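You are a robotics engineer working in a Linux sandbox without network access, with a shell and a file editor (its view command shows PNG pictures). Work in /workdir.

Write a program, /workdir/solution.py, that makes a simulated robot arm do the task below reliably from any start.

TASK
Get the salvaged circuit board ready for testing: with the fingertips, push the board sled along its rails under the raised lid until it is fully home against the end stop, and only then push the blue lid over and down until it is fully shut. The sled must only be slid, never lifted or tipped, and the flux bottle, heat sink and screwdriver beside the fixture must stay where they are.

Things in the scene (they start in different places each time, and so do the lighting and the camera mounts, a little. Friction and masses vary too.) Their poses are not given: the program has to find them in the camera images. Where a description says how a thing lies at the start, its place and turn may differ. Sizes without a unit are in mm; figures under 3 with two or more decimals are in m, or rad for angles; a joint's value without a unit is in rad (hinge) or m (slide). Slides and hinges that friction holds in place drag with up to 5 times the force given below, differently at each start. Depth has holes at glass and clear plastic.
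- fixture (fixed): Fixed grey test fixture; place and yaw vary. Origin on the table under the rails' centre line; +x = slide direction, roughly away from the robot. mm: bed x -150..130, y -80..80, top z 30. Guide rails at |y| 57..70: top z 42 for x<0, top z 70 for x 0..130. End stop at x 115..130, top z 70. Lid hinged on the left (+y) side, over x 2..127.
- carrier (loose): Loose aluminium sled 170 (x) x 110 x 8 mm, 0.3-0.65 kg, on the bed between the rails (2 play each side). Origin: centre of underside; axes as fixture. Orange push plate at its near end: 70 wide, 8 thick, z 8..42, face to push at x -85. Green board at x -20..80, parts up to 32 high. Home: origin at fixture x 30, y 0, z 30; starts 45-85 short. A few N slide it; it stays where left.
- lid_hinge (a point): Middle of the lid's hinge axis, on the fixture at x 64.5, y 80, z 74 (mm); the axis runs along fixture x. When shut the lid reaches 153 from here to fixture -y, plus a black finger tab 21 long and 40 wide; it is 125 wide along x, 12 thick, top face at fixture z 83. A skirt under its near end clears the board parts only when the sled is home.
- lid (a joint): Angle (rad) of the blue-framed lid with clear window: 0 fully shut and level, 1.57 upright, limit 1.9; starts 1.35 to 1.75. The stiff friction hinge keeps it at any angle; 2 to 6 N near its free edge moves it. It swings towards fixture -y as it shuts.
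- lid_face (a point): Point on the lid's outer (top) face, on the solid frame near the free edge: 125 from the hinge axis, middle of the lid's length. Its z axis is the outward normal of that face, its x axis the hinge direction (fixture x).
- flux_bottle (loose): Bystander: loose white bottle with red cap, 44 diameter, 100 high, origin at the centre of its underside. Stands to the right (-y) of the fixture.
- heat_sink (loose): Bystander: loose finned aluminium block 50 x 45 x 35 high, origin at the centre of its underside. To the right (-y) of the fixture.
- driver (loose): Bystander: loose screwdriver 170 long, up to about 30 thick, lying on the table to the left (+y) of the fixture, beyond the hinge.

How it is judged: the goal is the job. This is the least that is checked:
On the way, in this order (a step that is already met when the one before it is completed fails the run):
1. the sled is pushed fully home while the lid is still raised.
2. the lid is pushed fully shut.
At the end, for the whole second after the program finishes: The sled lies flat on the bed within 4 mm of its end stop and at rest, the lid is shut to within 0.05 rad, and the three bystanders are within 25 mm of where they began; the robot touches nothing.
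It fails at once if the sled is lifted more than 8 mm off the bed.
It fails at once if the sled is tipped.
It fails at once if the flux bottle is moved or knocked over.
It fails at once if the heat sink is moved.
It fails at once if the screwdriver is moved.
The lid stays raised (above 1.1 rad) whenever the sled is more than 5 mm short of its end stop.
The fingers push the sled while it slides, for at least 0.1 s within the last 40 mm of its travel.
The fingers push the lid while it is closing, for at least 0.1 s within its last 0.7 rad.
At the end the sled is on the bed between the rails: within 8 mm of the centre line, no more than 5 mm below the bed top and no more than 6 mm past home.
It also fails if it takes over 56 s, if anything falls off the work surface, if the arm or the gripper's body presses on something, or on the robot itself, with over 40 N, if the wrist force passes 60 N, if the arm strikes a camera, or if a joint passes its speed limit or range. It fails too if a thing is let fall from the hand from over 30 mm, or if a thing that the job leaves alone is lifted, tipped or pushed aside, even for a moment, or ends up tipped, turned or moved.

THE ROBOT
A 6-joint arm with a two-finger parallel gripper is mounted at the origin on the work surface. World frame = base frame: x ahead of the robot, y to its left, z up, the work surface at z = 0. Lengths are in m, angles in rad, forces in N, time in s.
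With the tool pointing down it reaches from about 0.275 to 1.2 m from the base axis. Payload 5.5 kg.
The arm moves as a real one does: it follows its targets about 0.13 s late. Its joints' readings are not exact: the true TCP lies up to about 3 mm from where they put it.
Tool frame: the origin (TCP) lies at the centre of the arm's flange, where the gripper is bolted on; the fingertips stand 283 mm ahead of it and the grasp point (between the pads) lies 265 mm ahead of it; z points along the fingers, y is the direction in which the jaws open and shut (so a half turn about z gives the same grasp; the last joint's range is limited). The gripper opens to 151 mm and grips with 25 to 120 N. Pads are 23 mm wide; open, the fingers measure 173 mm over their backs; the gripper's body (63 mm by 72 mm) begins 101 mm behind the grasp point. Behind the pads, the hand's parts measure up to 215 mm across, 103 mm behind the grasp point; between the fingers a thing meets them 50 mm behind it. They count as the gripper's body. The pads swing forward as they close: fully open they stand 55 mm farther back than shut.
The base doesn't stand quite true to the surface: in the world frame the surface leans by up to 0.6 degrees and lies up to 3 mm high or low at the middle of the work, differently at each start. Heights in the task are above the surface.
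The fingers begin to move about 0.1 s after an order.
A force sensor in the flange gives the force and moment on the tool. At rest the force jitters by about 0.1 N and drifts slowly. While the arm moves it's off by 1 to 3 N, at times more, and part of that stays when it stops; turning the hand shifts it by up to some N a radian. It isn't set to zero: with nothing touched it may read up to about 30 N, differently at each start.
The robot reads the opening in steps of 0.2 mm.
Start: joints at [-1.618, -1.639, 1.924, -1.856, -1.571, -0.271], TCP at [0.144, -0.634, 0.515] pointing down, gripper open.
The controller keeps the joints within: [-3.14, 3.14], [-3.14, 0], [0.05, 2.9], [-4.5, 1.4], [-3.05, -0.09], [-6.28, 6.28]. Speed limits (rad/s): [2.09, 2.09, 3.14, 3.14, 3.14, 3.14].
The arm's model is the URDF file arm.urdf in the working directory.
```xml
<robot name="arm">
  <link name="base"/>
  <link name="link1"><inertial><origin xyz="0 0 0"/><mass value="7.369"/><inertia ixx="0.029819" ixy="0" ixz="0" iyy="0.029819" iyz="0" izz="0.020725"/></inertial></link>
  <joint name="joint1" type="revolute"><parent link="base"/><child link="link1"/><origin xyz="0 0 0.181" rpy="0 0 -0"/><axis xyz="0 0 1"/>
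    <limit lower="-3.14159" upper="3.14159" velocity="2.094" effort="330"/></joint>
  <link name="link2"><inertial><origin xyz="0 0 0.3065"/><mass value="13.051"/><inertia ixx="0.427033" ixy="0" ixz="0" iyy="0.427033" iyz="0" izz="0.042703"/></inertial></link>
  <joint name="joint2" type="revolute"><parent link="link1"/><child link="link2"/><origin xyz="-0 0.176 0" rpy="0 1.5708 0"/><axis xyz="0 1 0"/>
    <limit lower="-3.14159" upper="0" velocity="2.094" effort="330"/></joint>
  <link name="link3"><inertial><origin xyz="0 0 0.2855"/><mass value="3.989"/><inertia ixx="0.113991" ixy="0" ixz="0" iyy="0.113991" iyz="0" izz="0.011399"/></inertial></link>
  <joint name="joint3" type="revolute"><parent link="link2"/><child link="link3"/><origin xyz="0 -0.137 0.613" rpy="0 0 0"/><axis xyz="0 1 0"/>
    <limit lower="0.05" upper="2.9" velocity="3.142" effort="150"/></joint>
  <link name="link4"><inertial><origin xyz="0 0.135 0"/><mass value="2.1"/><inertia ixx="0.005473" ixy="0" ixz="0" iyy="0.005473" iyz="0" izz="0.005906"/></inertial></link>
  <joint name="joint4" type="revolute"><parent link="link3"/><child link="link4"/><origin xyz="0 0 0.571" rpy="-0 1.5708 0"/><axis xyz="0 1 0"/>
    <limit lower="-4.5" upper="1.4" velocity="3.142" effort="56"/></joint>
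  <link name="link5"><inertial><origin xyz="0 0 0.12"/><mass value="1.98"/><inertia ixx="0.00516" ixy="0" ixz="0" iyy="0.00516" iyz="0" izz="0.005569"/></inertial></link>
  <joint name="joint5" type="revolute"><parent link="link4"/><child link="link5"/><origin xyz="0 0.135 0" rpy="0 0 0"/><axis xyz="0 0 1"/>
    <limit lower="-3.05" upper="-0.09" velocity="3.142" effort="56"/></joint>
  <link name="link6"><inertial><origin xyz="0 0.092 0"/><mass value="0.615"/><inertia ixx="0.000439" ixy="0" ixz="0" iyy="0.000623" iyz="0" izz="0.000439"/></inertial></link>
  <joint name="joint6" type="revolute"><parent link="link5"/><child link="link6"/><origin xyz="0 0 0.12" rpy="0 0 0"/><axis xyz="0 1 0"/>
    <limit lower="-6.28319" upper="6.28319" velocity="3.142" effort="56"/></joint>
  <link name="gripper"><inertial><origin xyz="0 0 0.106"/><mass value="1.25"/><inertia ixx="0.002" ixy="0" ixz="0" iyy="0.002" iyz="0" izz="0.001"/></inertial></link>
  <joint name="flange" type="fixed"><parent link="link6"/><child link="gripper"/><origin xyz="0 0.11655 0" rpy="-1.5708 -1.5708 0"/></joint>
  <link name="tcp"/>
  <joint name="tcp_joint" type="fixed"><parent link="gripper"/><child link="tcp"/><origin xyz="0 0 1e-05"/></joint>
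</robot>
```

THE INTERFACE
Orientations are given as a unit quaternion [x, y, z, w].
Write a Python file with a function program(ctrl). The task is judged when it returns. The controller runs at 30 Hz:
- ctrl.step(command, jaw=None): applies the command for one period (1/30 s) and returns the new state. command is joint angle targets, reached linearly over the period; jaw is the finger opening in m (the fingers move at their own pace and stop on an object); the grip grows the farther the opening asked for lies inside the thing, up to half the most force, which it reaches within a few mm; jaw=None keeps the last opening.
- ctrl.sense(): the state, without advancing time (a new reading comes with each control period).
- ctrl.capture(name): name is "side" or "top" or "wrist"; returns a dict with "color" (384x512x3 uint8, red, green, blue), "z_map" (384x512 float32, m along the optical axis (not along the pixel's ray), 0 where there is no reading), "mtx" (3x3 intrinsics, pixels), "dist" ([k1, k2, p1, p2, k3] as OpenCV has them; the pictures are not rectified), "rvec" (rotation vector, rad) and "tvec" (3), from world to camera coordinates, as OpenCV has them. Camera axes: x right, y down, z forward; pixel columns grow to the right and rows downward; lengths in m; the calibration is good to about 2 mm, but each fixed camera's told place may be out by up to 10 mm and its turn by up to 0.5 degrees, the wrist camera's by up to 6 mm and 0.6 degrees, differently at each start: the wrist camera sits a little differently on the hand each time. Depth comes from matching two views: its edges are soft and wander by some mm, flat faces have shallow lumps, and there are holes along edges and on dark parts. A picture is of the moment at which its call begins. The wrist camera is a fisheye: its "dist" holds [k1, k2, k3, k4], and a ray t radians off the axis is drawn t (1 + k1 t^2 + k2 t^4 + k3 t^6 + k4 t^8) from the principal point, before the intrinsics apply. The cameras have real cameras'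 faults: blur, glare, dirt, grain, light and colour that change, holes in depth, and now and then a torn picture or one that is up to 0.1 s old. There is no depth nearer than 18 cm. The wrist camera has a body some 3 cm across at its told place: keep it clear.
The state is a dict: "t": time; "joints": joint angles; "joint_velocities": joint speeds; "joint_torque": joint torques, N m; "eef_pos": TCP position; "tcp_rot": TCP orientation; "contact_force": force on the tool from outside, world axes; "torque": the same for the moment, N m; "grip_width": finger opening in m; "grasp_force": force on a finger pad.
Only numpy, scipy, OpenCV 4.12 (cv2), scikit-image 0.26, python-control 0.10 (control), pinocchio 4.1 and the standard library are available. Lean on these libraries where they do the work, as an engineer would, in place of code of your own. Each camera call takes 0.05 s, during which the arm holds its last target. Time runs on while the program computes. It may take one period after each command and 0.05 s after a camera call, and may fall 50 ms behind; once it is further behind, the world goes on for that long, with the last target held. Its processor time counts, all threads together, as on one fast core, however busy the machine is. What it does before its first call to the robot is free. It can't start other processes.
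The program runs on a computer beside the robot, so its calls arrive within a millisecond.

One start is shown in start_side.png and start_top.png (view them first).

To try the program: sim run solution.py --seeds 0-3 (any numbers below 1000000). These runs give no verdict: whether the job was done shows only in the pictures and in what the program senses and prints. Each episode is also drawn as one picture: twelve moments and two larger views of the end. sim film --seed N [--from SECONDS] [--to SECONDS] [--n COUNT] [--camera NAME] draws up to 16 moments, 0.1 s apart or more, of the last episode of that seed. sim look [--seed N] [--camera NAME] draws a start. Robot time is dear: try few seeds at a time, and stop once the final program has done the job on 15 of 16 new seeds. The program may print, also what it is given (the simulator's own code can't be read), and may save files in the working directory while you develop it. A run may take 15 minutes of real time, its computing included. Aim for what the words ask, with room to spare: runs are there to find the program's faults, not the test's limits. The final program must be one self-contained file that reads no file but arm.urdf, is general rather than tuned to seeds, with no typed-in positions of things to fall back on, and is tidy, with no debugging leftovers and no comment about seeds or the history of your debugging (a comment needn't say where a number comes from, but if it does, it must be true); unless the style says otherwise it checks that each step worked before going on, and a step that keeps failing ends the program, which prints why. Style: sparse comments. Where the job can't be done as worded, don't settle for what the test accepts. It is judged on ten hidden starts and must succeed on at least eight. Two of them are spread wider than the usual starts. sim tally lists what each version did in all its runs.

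View /workdir/start_side.png

View /workdir/start_top.png

```bash
cd /workdir; ls -la; sim --help; sim run --help; sim look --help; sim film --help; nproc; python3 -c "import matplotlib; print('mpl')"
```

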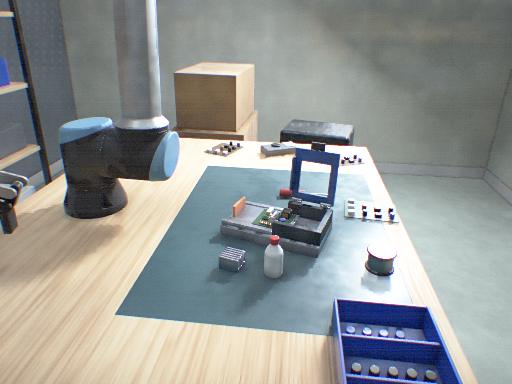

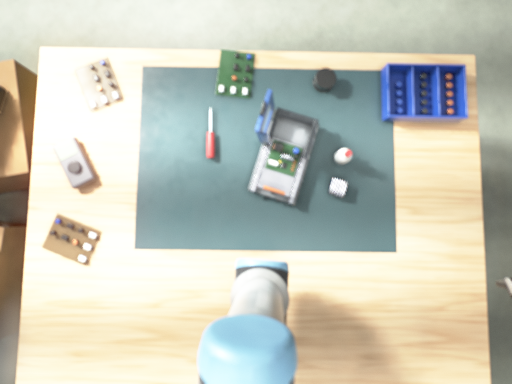

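```text
total 532
drwxr-xr-x  3 agent agent   4096 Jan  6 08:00 .
drwxr-xr-x 23 root  root    4096 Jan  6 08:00 ..
-rw-r--r--  1 agent agent   2861 Jan  1  1970 arm.urdf
drwxr-xr-x  2 agent agent   4096 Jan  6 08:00 pics
-rw-r--r--  1 agent agent 319534 Jan  1  1970 start_side.png
-rw-r--r--  1 agent agent 204589 Jan  1  1970 start_top.png
usage: sim [-h] {run,look,film,tally} ...

positional arguments:
  {run,look,film,tally}

options:
  -h, --help            show this help message and exit
usage: sim run [-h] [--seeds SEEDS] [--film] program

positional arguments:
  program

options:
  -h, --help     show this help message and exit
  --seeds SEEDS
  --film
usage: sim look [-h] [--seed SEED] [--camera CAMERA]

options:
  -h, --help       show this help message and exit
  --seed SEED
  --camera CAMERA
usage: sim film [-h] [--seed SEED] [--from START] [--to STOP] [--n N]
                [--camera CAMERA]

options:
  -h, --help       show this help message and exit
  --seed SEED
  --from START
  --to STOP
  --n N
  --camera CAMERA
4
mpl
```

```bash
cd /workdir; for s in 1 2 3 4 5 6; do sim look --seed $s --camera top; done; sim look --seed 1 --camera wrist; sim look --seed 1; ls pics
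```

```text
picture: /workdir/pics/look_1.png
picture: /workdir/pics/look_2.png
picture: /workdir/pics/look_3.png
picture: /workdir/pics/look_4.png
picture: /workdir/pics/look_5.png
picture: /workdir/pics/look_6.png
picture: /workdir/pics/look_7.png
picture: /workdir/pics/look_8.png
look_1.png
look_2.png
look_3.png
look_4.png
look_5.png
look_6.png
look_7.png
look_8.png
```

```bash
cd /workdir; python3 -c "
import cv2,numpy as np
ims=[cv2.imread(f'pics/look_{i}.png') for i in range(1,9)]
print([i.shape for i in ims])
ims=[cv2.resize(i,(512,384)) for i in ims]+[np.zeros((384,512,3),np.uint8)]
cv2.imwrite('m.png',np.vstack([np.hstack(ims[i:i+3]) for i in (0,3,6)]))"
```

View /workdir/m.png

```text
[(384, 512, 3), (384, 512, 3), (384, 512, 3), (384, 512, 3), (384, 512, 3), (384, 512, 3), (384, 512, 3), (384, 512, 3)]
```

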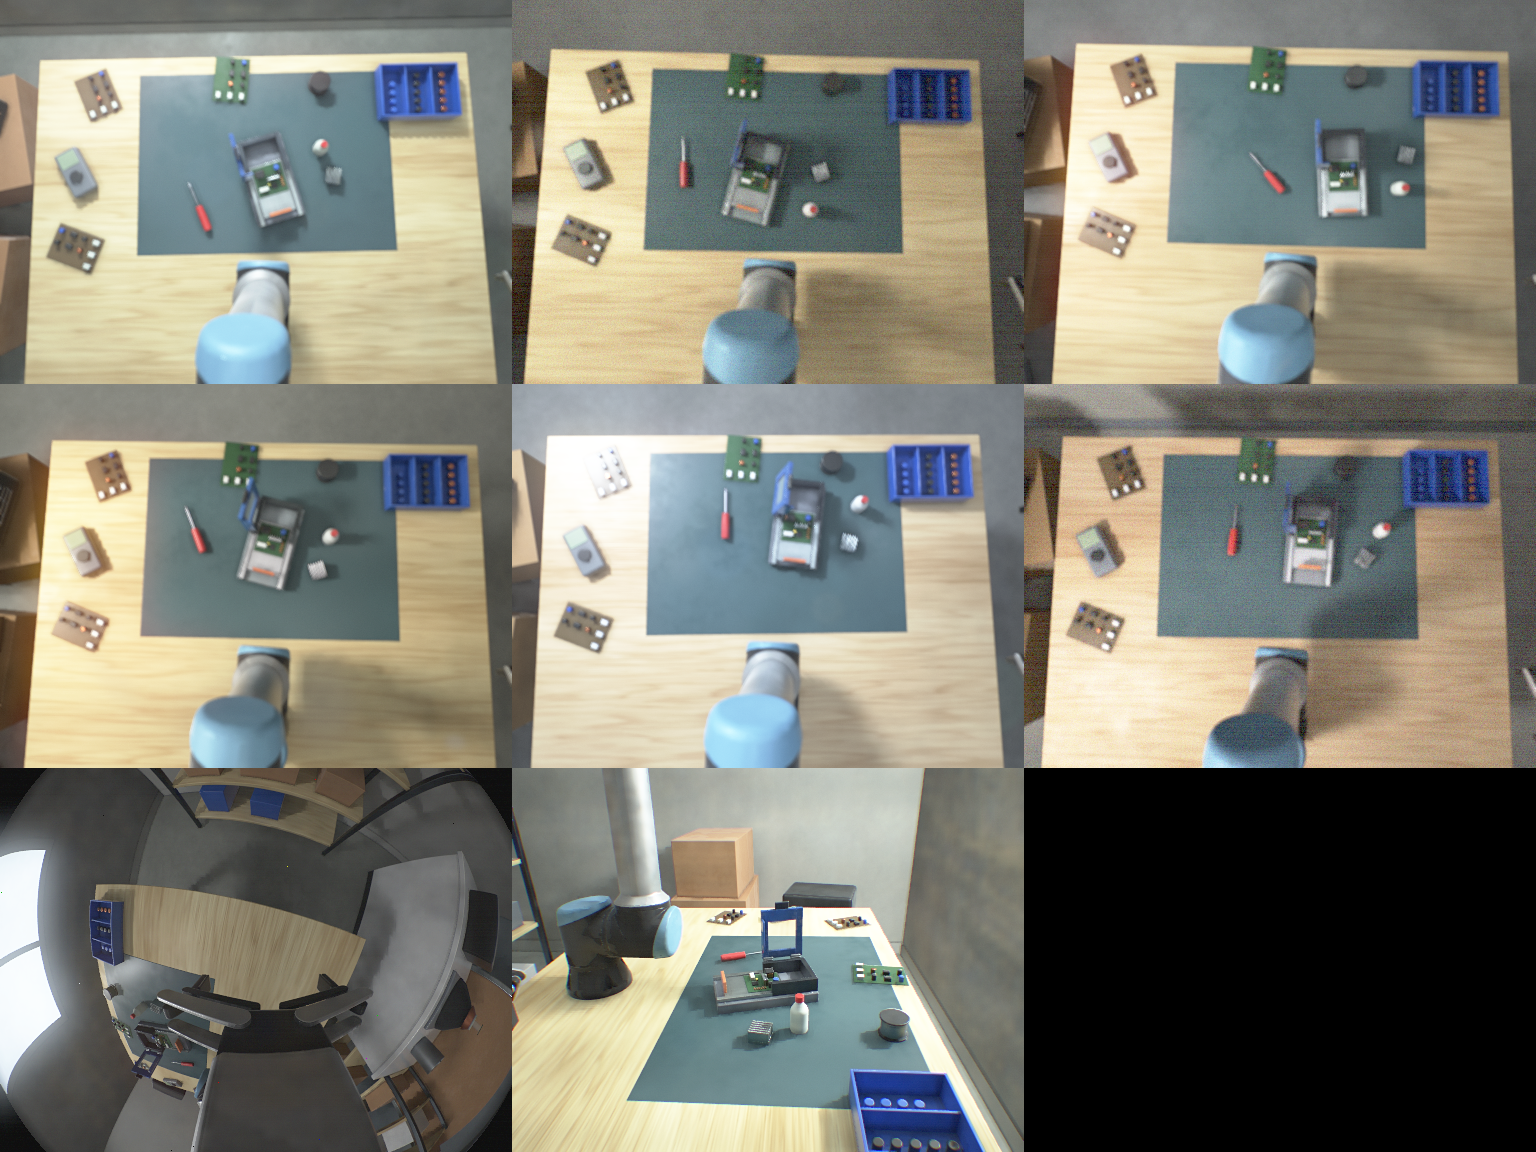

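```bash
cd /workdir; mkdir -p dev data; cat > dev/grab.py <<'E'
import numpy as np, pickle, pinocchio as pin, os, time
from scipy.spatial.transform import Rotation as Rot
M=pin.buildModelFromUrdf('arm.urdf'); D=M.createData(); F=M.getFrameId('tcp')
def ik(p,R,q):
    q=q.copy()
    for _ in range(100):
        pin.framesForwardKinematics(M,D,q); T=D.oMf[F]
        e=np.r_[p-T.translation,pin.log3(R@T.rotation.T)]
        if np.linalg.norm(e)<1e-6: break
        J=pin.computeFrameJacobian(M,D,q,F,pin.LOCAL_WORLD_ALIGNED)
        dq=np.linalg.solve(J.T@J+1e-5*np.eye(6),J.T@e); q+=dq*min(1,.3/abs(dq).max())
    return q
def program(ctrl):
    out=[]
    s=ctrl.sense(); print(s)
    q=np.array(s['joints'])
    def cap(n): 
        c=ctrl.capture(n); c['name']=n; c['s']=ctrl.sense(); out.append(c); return c
    for n in ['top','side','wrist']*2:
        c=cap(n)
    R0=Rot.from_quat(s['tcp_rot']).as_matrix()
    Rc=Rot.from_rotvec(np.ravel(c['rvec'])).as_matrix()
    print('R0',R0,'cam in tool',R0.T@(-Rc.T@np.ravel(c['tvec'])-s['eef_pos']),R0.T@Rc.T)
    for c in out[:3]: print(c['name'],c['mtx'],c['dist'],-Rot.from_rotvec(np.ravel(c['rvec'])).as_matrix().T@np.ravel(c['tvec']))
    def go(q1,T,jaw):
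        nonlocal q
        n=int(T*30)
        for i in range(1,n+1):
            u=i/n; ctrl.step(q+(q1-q)*(10*u**3-15*u**4+6*u**5),jaw)
        q=q1
        for i in range(12): ctrl.step(q)
    q1=q.copy(); q1[0]=0
    def Rz(a): return Rot.from_euler('z',a).as_matrix()@np.diag([1,-1,-1.])
    for p,a in [((.55,0,.62),0),((.55,0,.62),np.pi),((.55,0,.62),np.pi/2)]:
        q1=ik(np.array(p),Rz(a),q1); print(q1)
        go(q1,3,0.0); cap('wrist'); cap('side')
    pickle.dump(out,open(f'data/g{len(os.listdir("data"))}.pkl','wb'))
E
sim run dev/grab.py --seeds 1
```

```text
seed 1: ran (12.1 s)
  peaks (forces smoothed over 0.04 s; joint_speed as a share of its limit): {'wrist_N': 1.07, 'joint_speed': 0.62}
  printed:
    {'t': 0.0, 'joints': array([-1.61799359, -1.63868297,  1.92420685, -1.85632525, -1.57078996,
           -0.27098162]), 'joint_velocities': array([-0.0001227 ,  0.0003199 , -0.00096434,  0.00021451,  0.00104638,
            0.00027445]), 'joint_torque': array([ 3.91914042e-01, -4.05564241e+01, -4.71593573e+01, -4.52077640e+00,
            3.65004157e-02,  1.47295642e-02]), 'eef_pos': array([ 0.14425828, -0.63381253,  0.51519866]), 'tcp_rot': array([ 7.81639686e-01, -6.23730232e-01,  4.05485156e-06,  1.74493550e-07]), 'contact_force': array([ 0.51277277, -4.3117093 , -1.82069584]), 'torque': array([0.0179546 , 0.00258866, 0.01587249]), 'grasp_force': 0.0, 'grip_width': 0.150752}
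    R0 [[ 2.21921197e-01 -9.75064604e-01  6.12119199e-06]
     [-9.75064604e-01 -2.21921197e-01 -5.33104917e-06]
     [ 6.55653960e-06 -4.78548483e-06 -1.00000000e+00]] cam in tool [ 0.08543667 -0.01519099  0.06054121] [[ 4.77929172e-04 -9.48495069e-01 -3.16791534e-01]
     [ 9.99999875e-01  4.05816415e-04  2.93613411e-04]
     [-1.49931668e-04 -3.16791635e-01  9.48495144e-01]]
    top [[391.672   0.    253.028]
     [  0.    391.672 173.652]
     [  0.      0.      1.   ]] [0. 0. 0. 0. 0.] [0.37844305 0.02154465 1.31074297]
    side [[391.672   0.    253.028]
     [  0.    391.672 173.652]
     [  0.      0.      1.   ]] [0. 0. 0. 0. 0.] [ 0.60975583 -1.02875808  0.58517092]
    wrist [[138.37333333   0.         255.5       ]
     [  0.         138.37333333 191.5       ]
     [  0.           0.           1.        ]] [ 0.1158 -0.0274  0.      0.    ] [ 0.17803094 -0.71374796  0.4546581 ]
    [-0.32189456 -1.84882453  1.90822593 -1.63020391 -1.57079284 -0.32189088]
    [-0.321893   -1.8488245   1.9082264  -1.63020674 -1.57079981  2.81970333]
    [-0.32189352 -1.84882378  1.90822491 -1.63020132 -1.57079749  4.39049914]
seed 1 drawn, picture: /workdir/pics/film_1_1.png
1 run
```

```bash
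cd /workdir; cat > dev/show.py <<'E'
import pickle,sys,cv2,numpy as np
o=pickle.load(open(sys.argv[1],'rb'))
rows=[]
for i in map(int,sys.argv[2:]):
    c=o[i]; z=c['z_map']; v=z[z>0]; lo,hi=np.percentile(v,[2,70])
    d=cv2.applyColorMap((np.clip((z-lo)/(hi-lo),0,1)*255).astype(np.uint8),cv2.COLORMAP_TURBO); d[z==0]=0
    rows.append(np.vstack([c['color'][...,::-1],d]))
cv2.imwrite('m.png',np.hstack(rows))
E
python3 dev/show.py data/g0.pkl 0 6 8 10; cp m.png m2.png; python3 dev/show.py data/g0.pkl 1 7 9 11
```

View /workdir/m2.png

View /workdir/m.png

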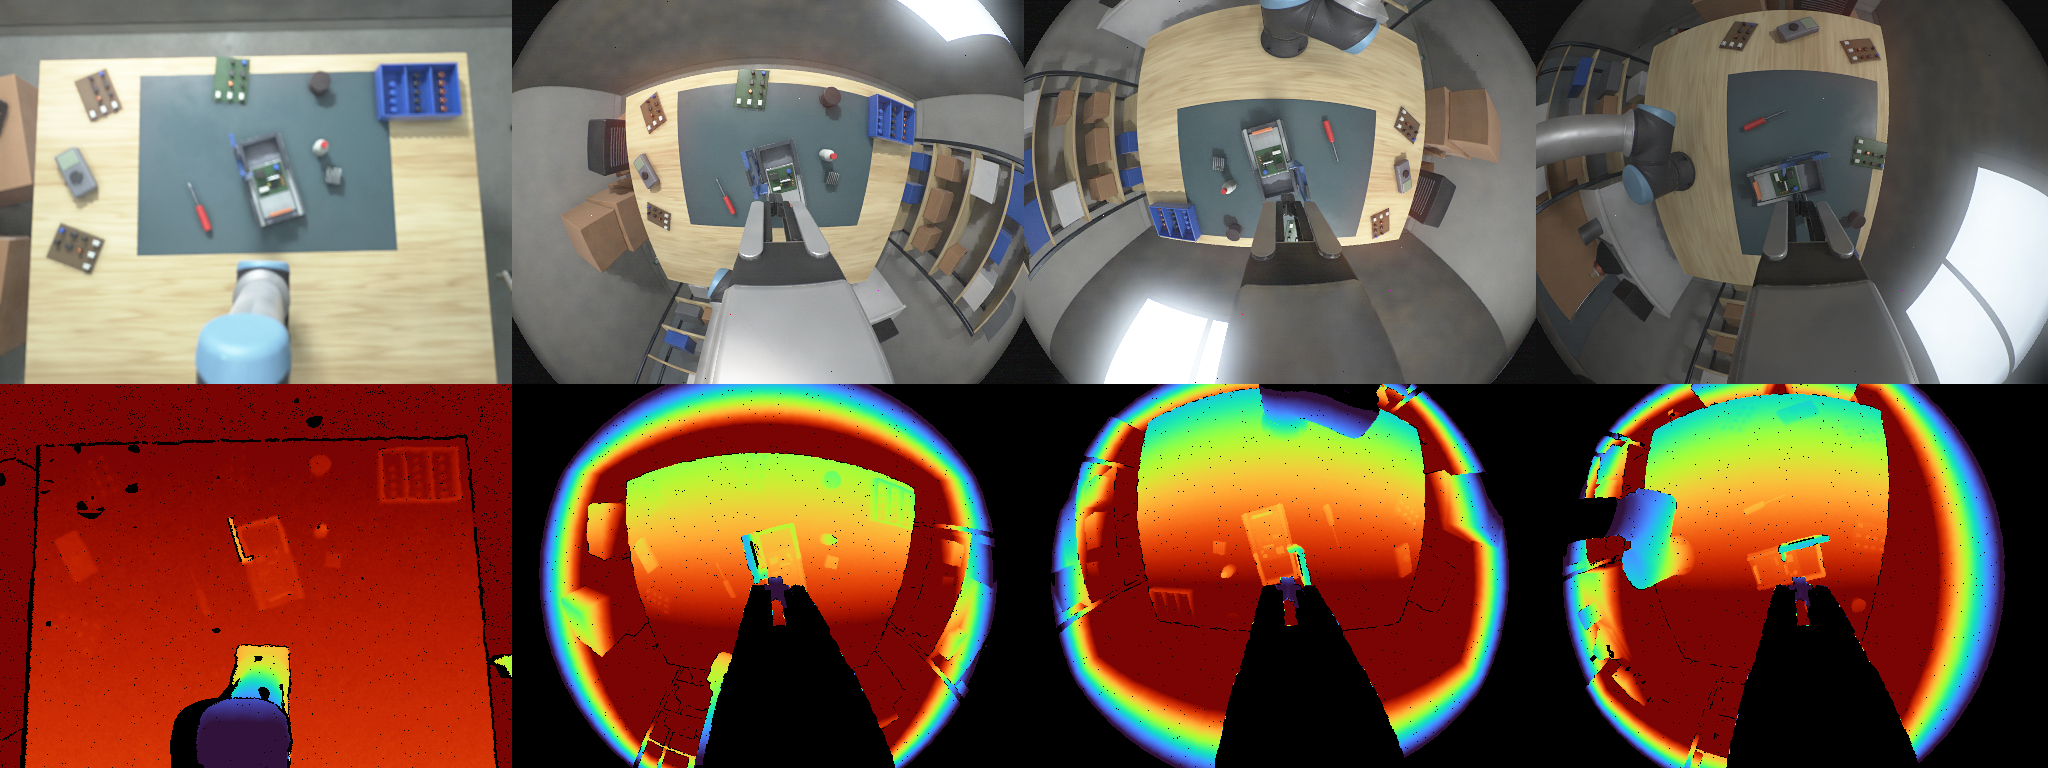

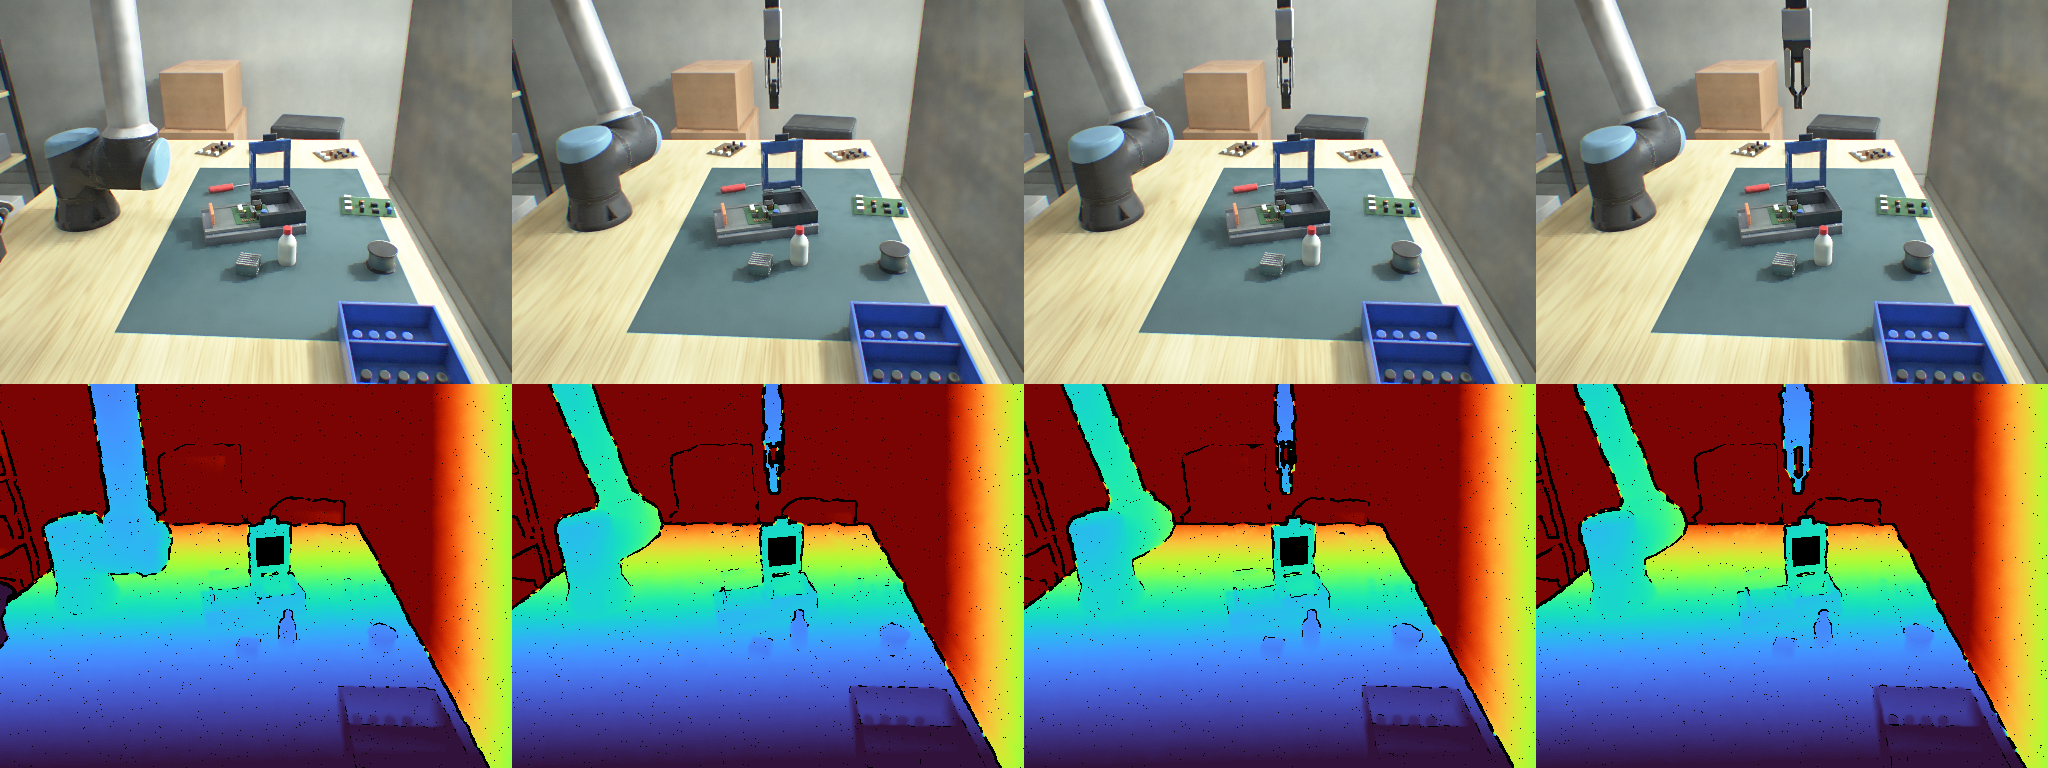

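```bash
cd /workdir; cat > dev/hm.py <<'E'
import pickle,sys,cv2,numpy as np, matplotlib; matplotlib.use('Agg'); import matplotlib.pyplot as plt
def cloud(c):
    K=c['mtx'];z=c['z_map'];v,u=np.nonzero(z>0)
    x=(u-K[0,2])/K[0,0];y=(v-K[1,2])/K[1,1]
    if c['name']=='wrist':
        k=np.ravel(c['dist']);t=np.linspace(0,1.55,2000);r=np.hypot(x,y)+1e-9
        th=np.interp(r,t*(1+k[0]*t**2+k[1]*t**4),t);s=np.tan(th)/r;x=x*s;y=y*s
    P=np.c_[x,y,np.ones_like(x)]*z[v,u][:,None]
    R=cv2.Rodrigues(np.array(c['rvec']))[0]
    return (P-np.ravel(c['tvec']))@R,c['color'][v,u]
if __name__=='__main__':
  o=pickle.load(open(sys.argv[1],'rb'));ids=list(map(int,sys.argv[2:]))
  f,ax=plt.subplots(3,len(ids),figsize=(5*len(ids),14))
  for j,i in enumerate(ids):
    P,C=cloud(o[i]);m=(abs(P[:,0]-.6)<.22)&(abs(P[:,1])<.22)&(P[:,2]<.3);P=P[m];C=C[m];k=np.argsort(P[:,2]);P=P[k];C=C[k]
    ax[0,j].scatter(P[:,0],P[:,1],c=P[:,2],s=7,vmin=-.01,vmax=.09,cmap='turbo');ax[1,j].scatter(P[:,0],P[:,1],c=C/255,s=7)
    a=.27;y=-P[:,0]*np.sin(a)+P[:,1]*np.cos(a)
    ax[2,j].scatter(y,P[:,2],c=C/255,s=2)
    for r in range(3):ax[r,j].set_aspect('equal')
  plt.tight_layout();plt.savefig('m.png',dpi=80)
E
python3 dev/hm.py data/g0.pkl 0 1 6 8 10
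```

View /workdir/m.png

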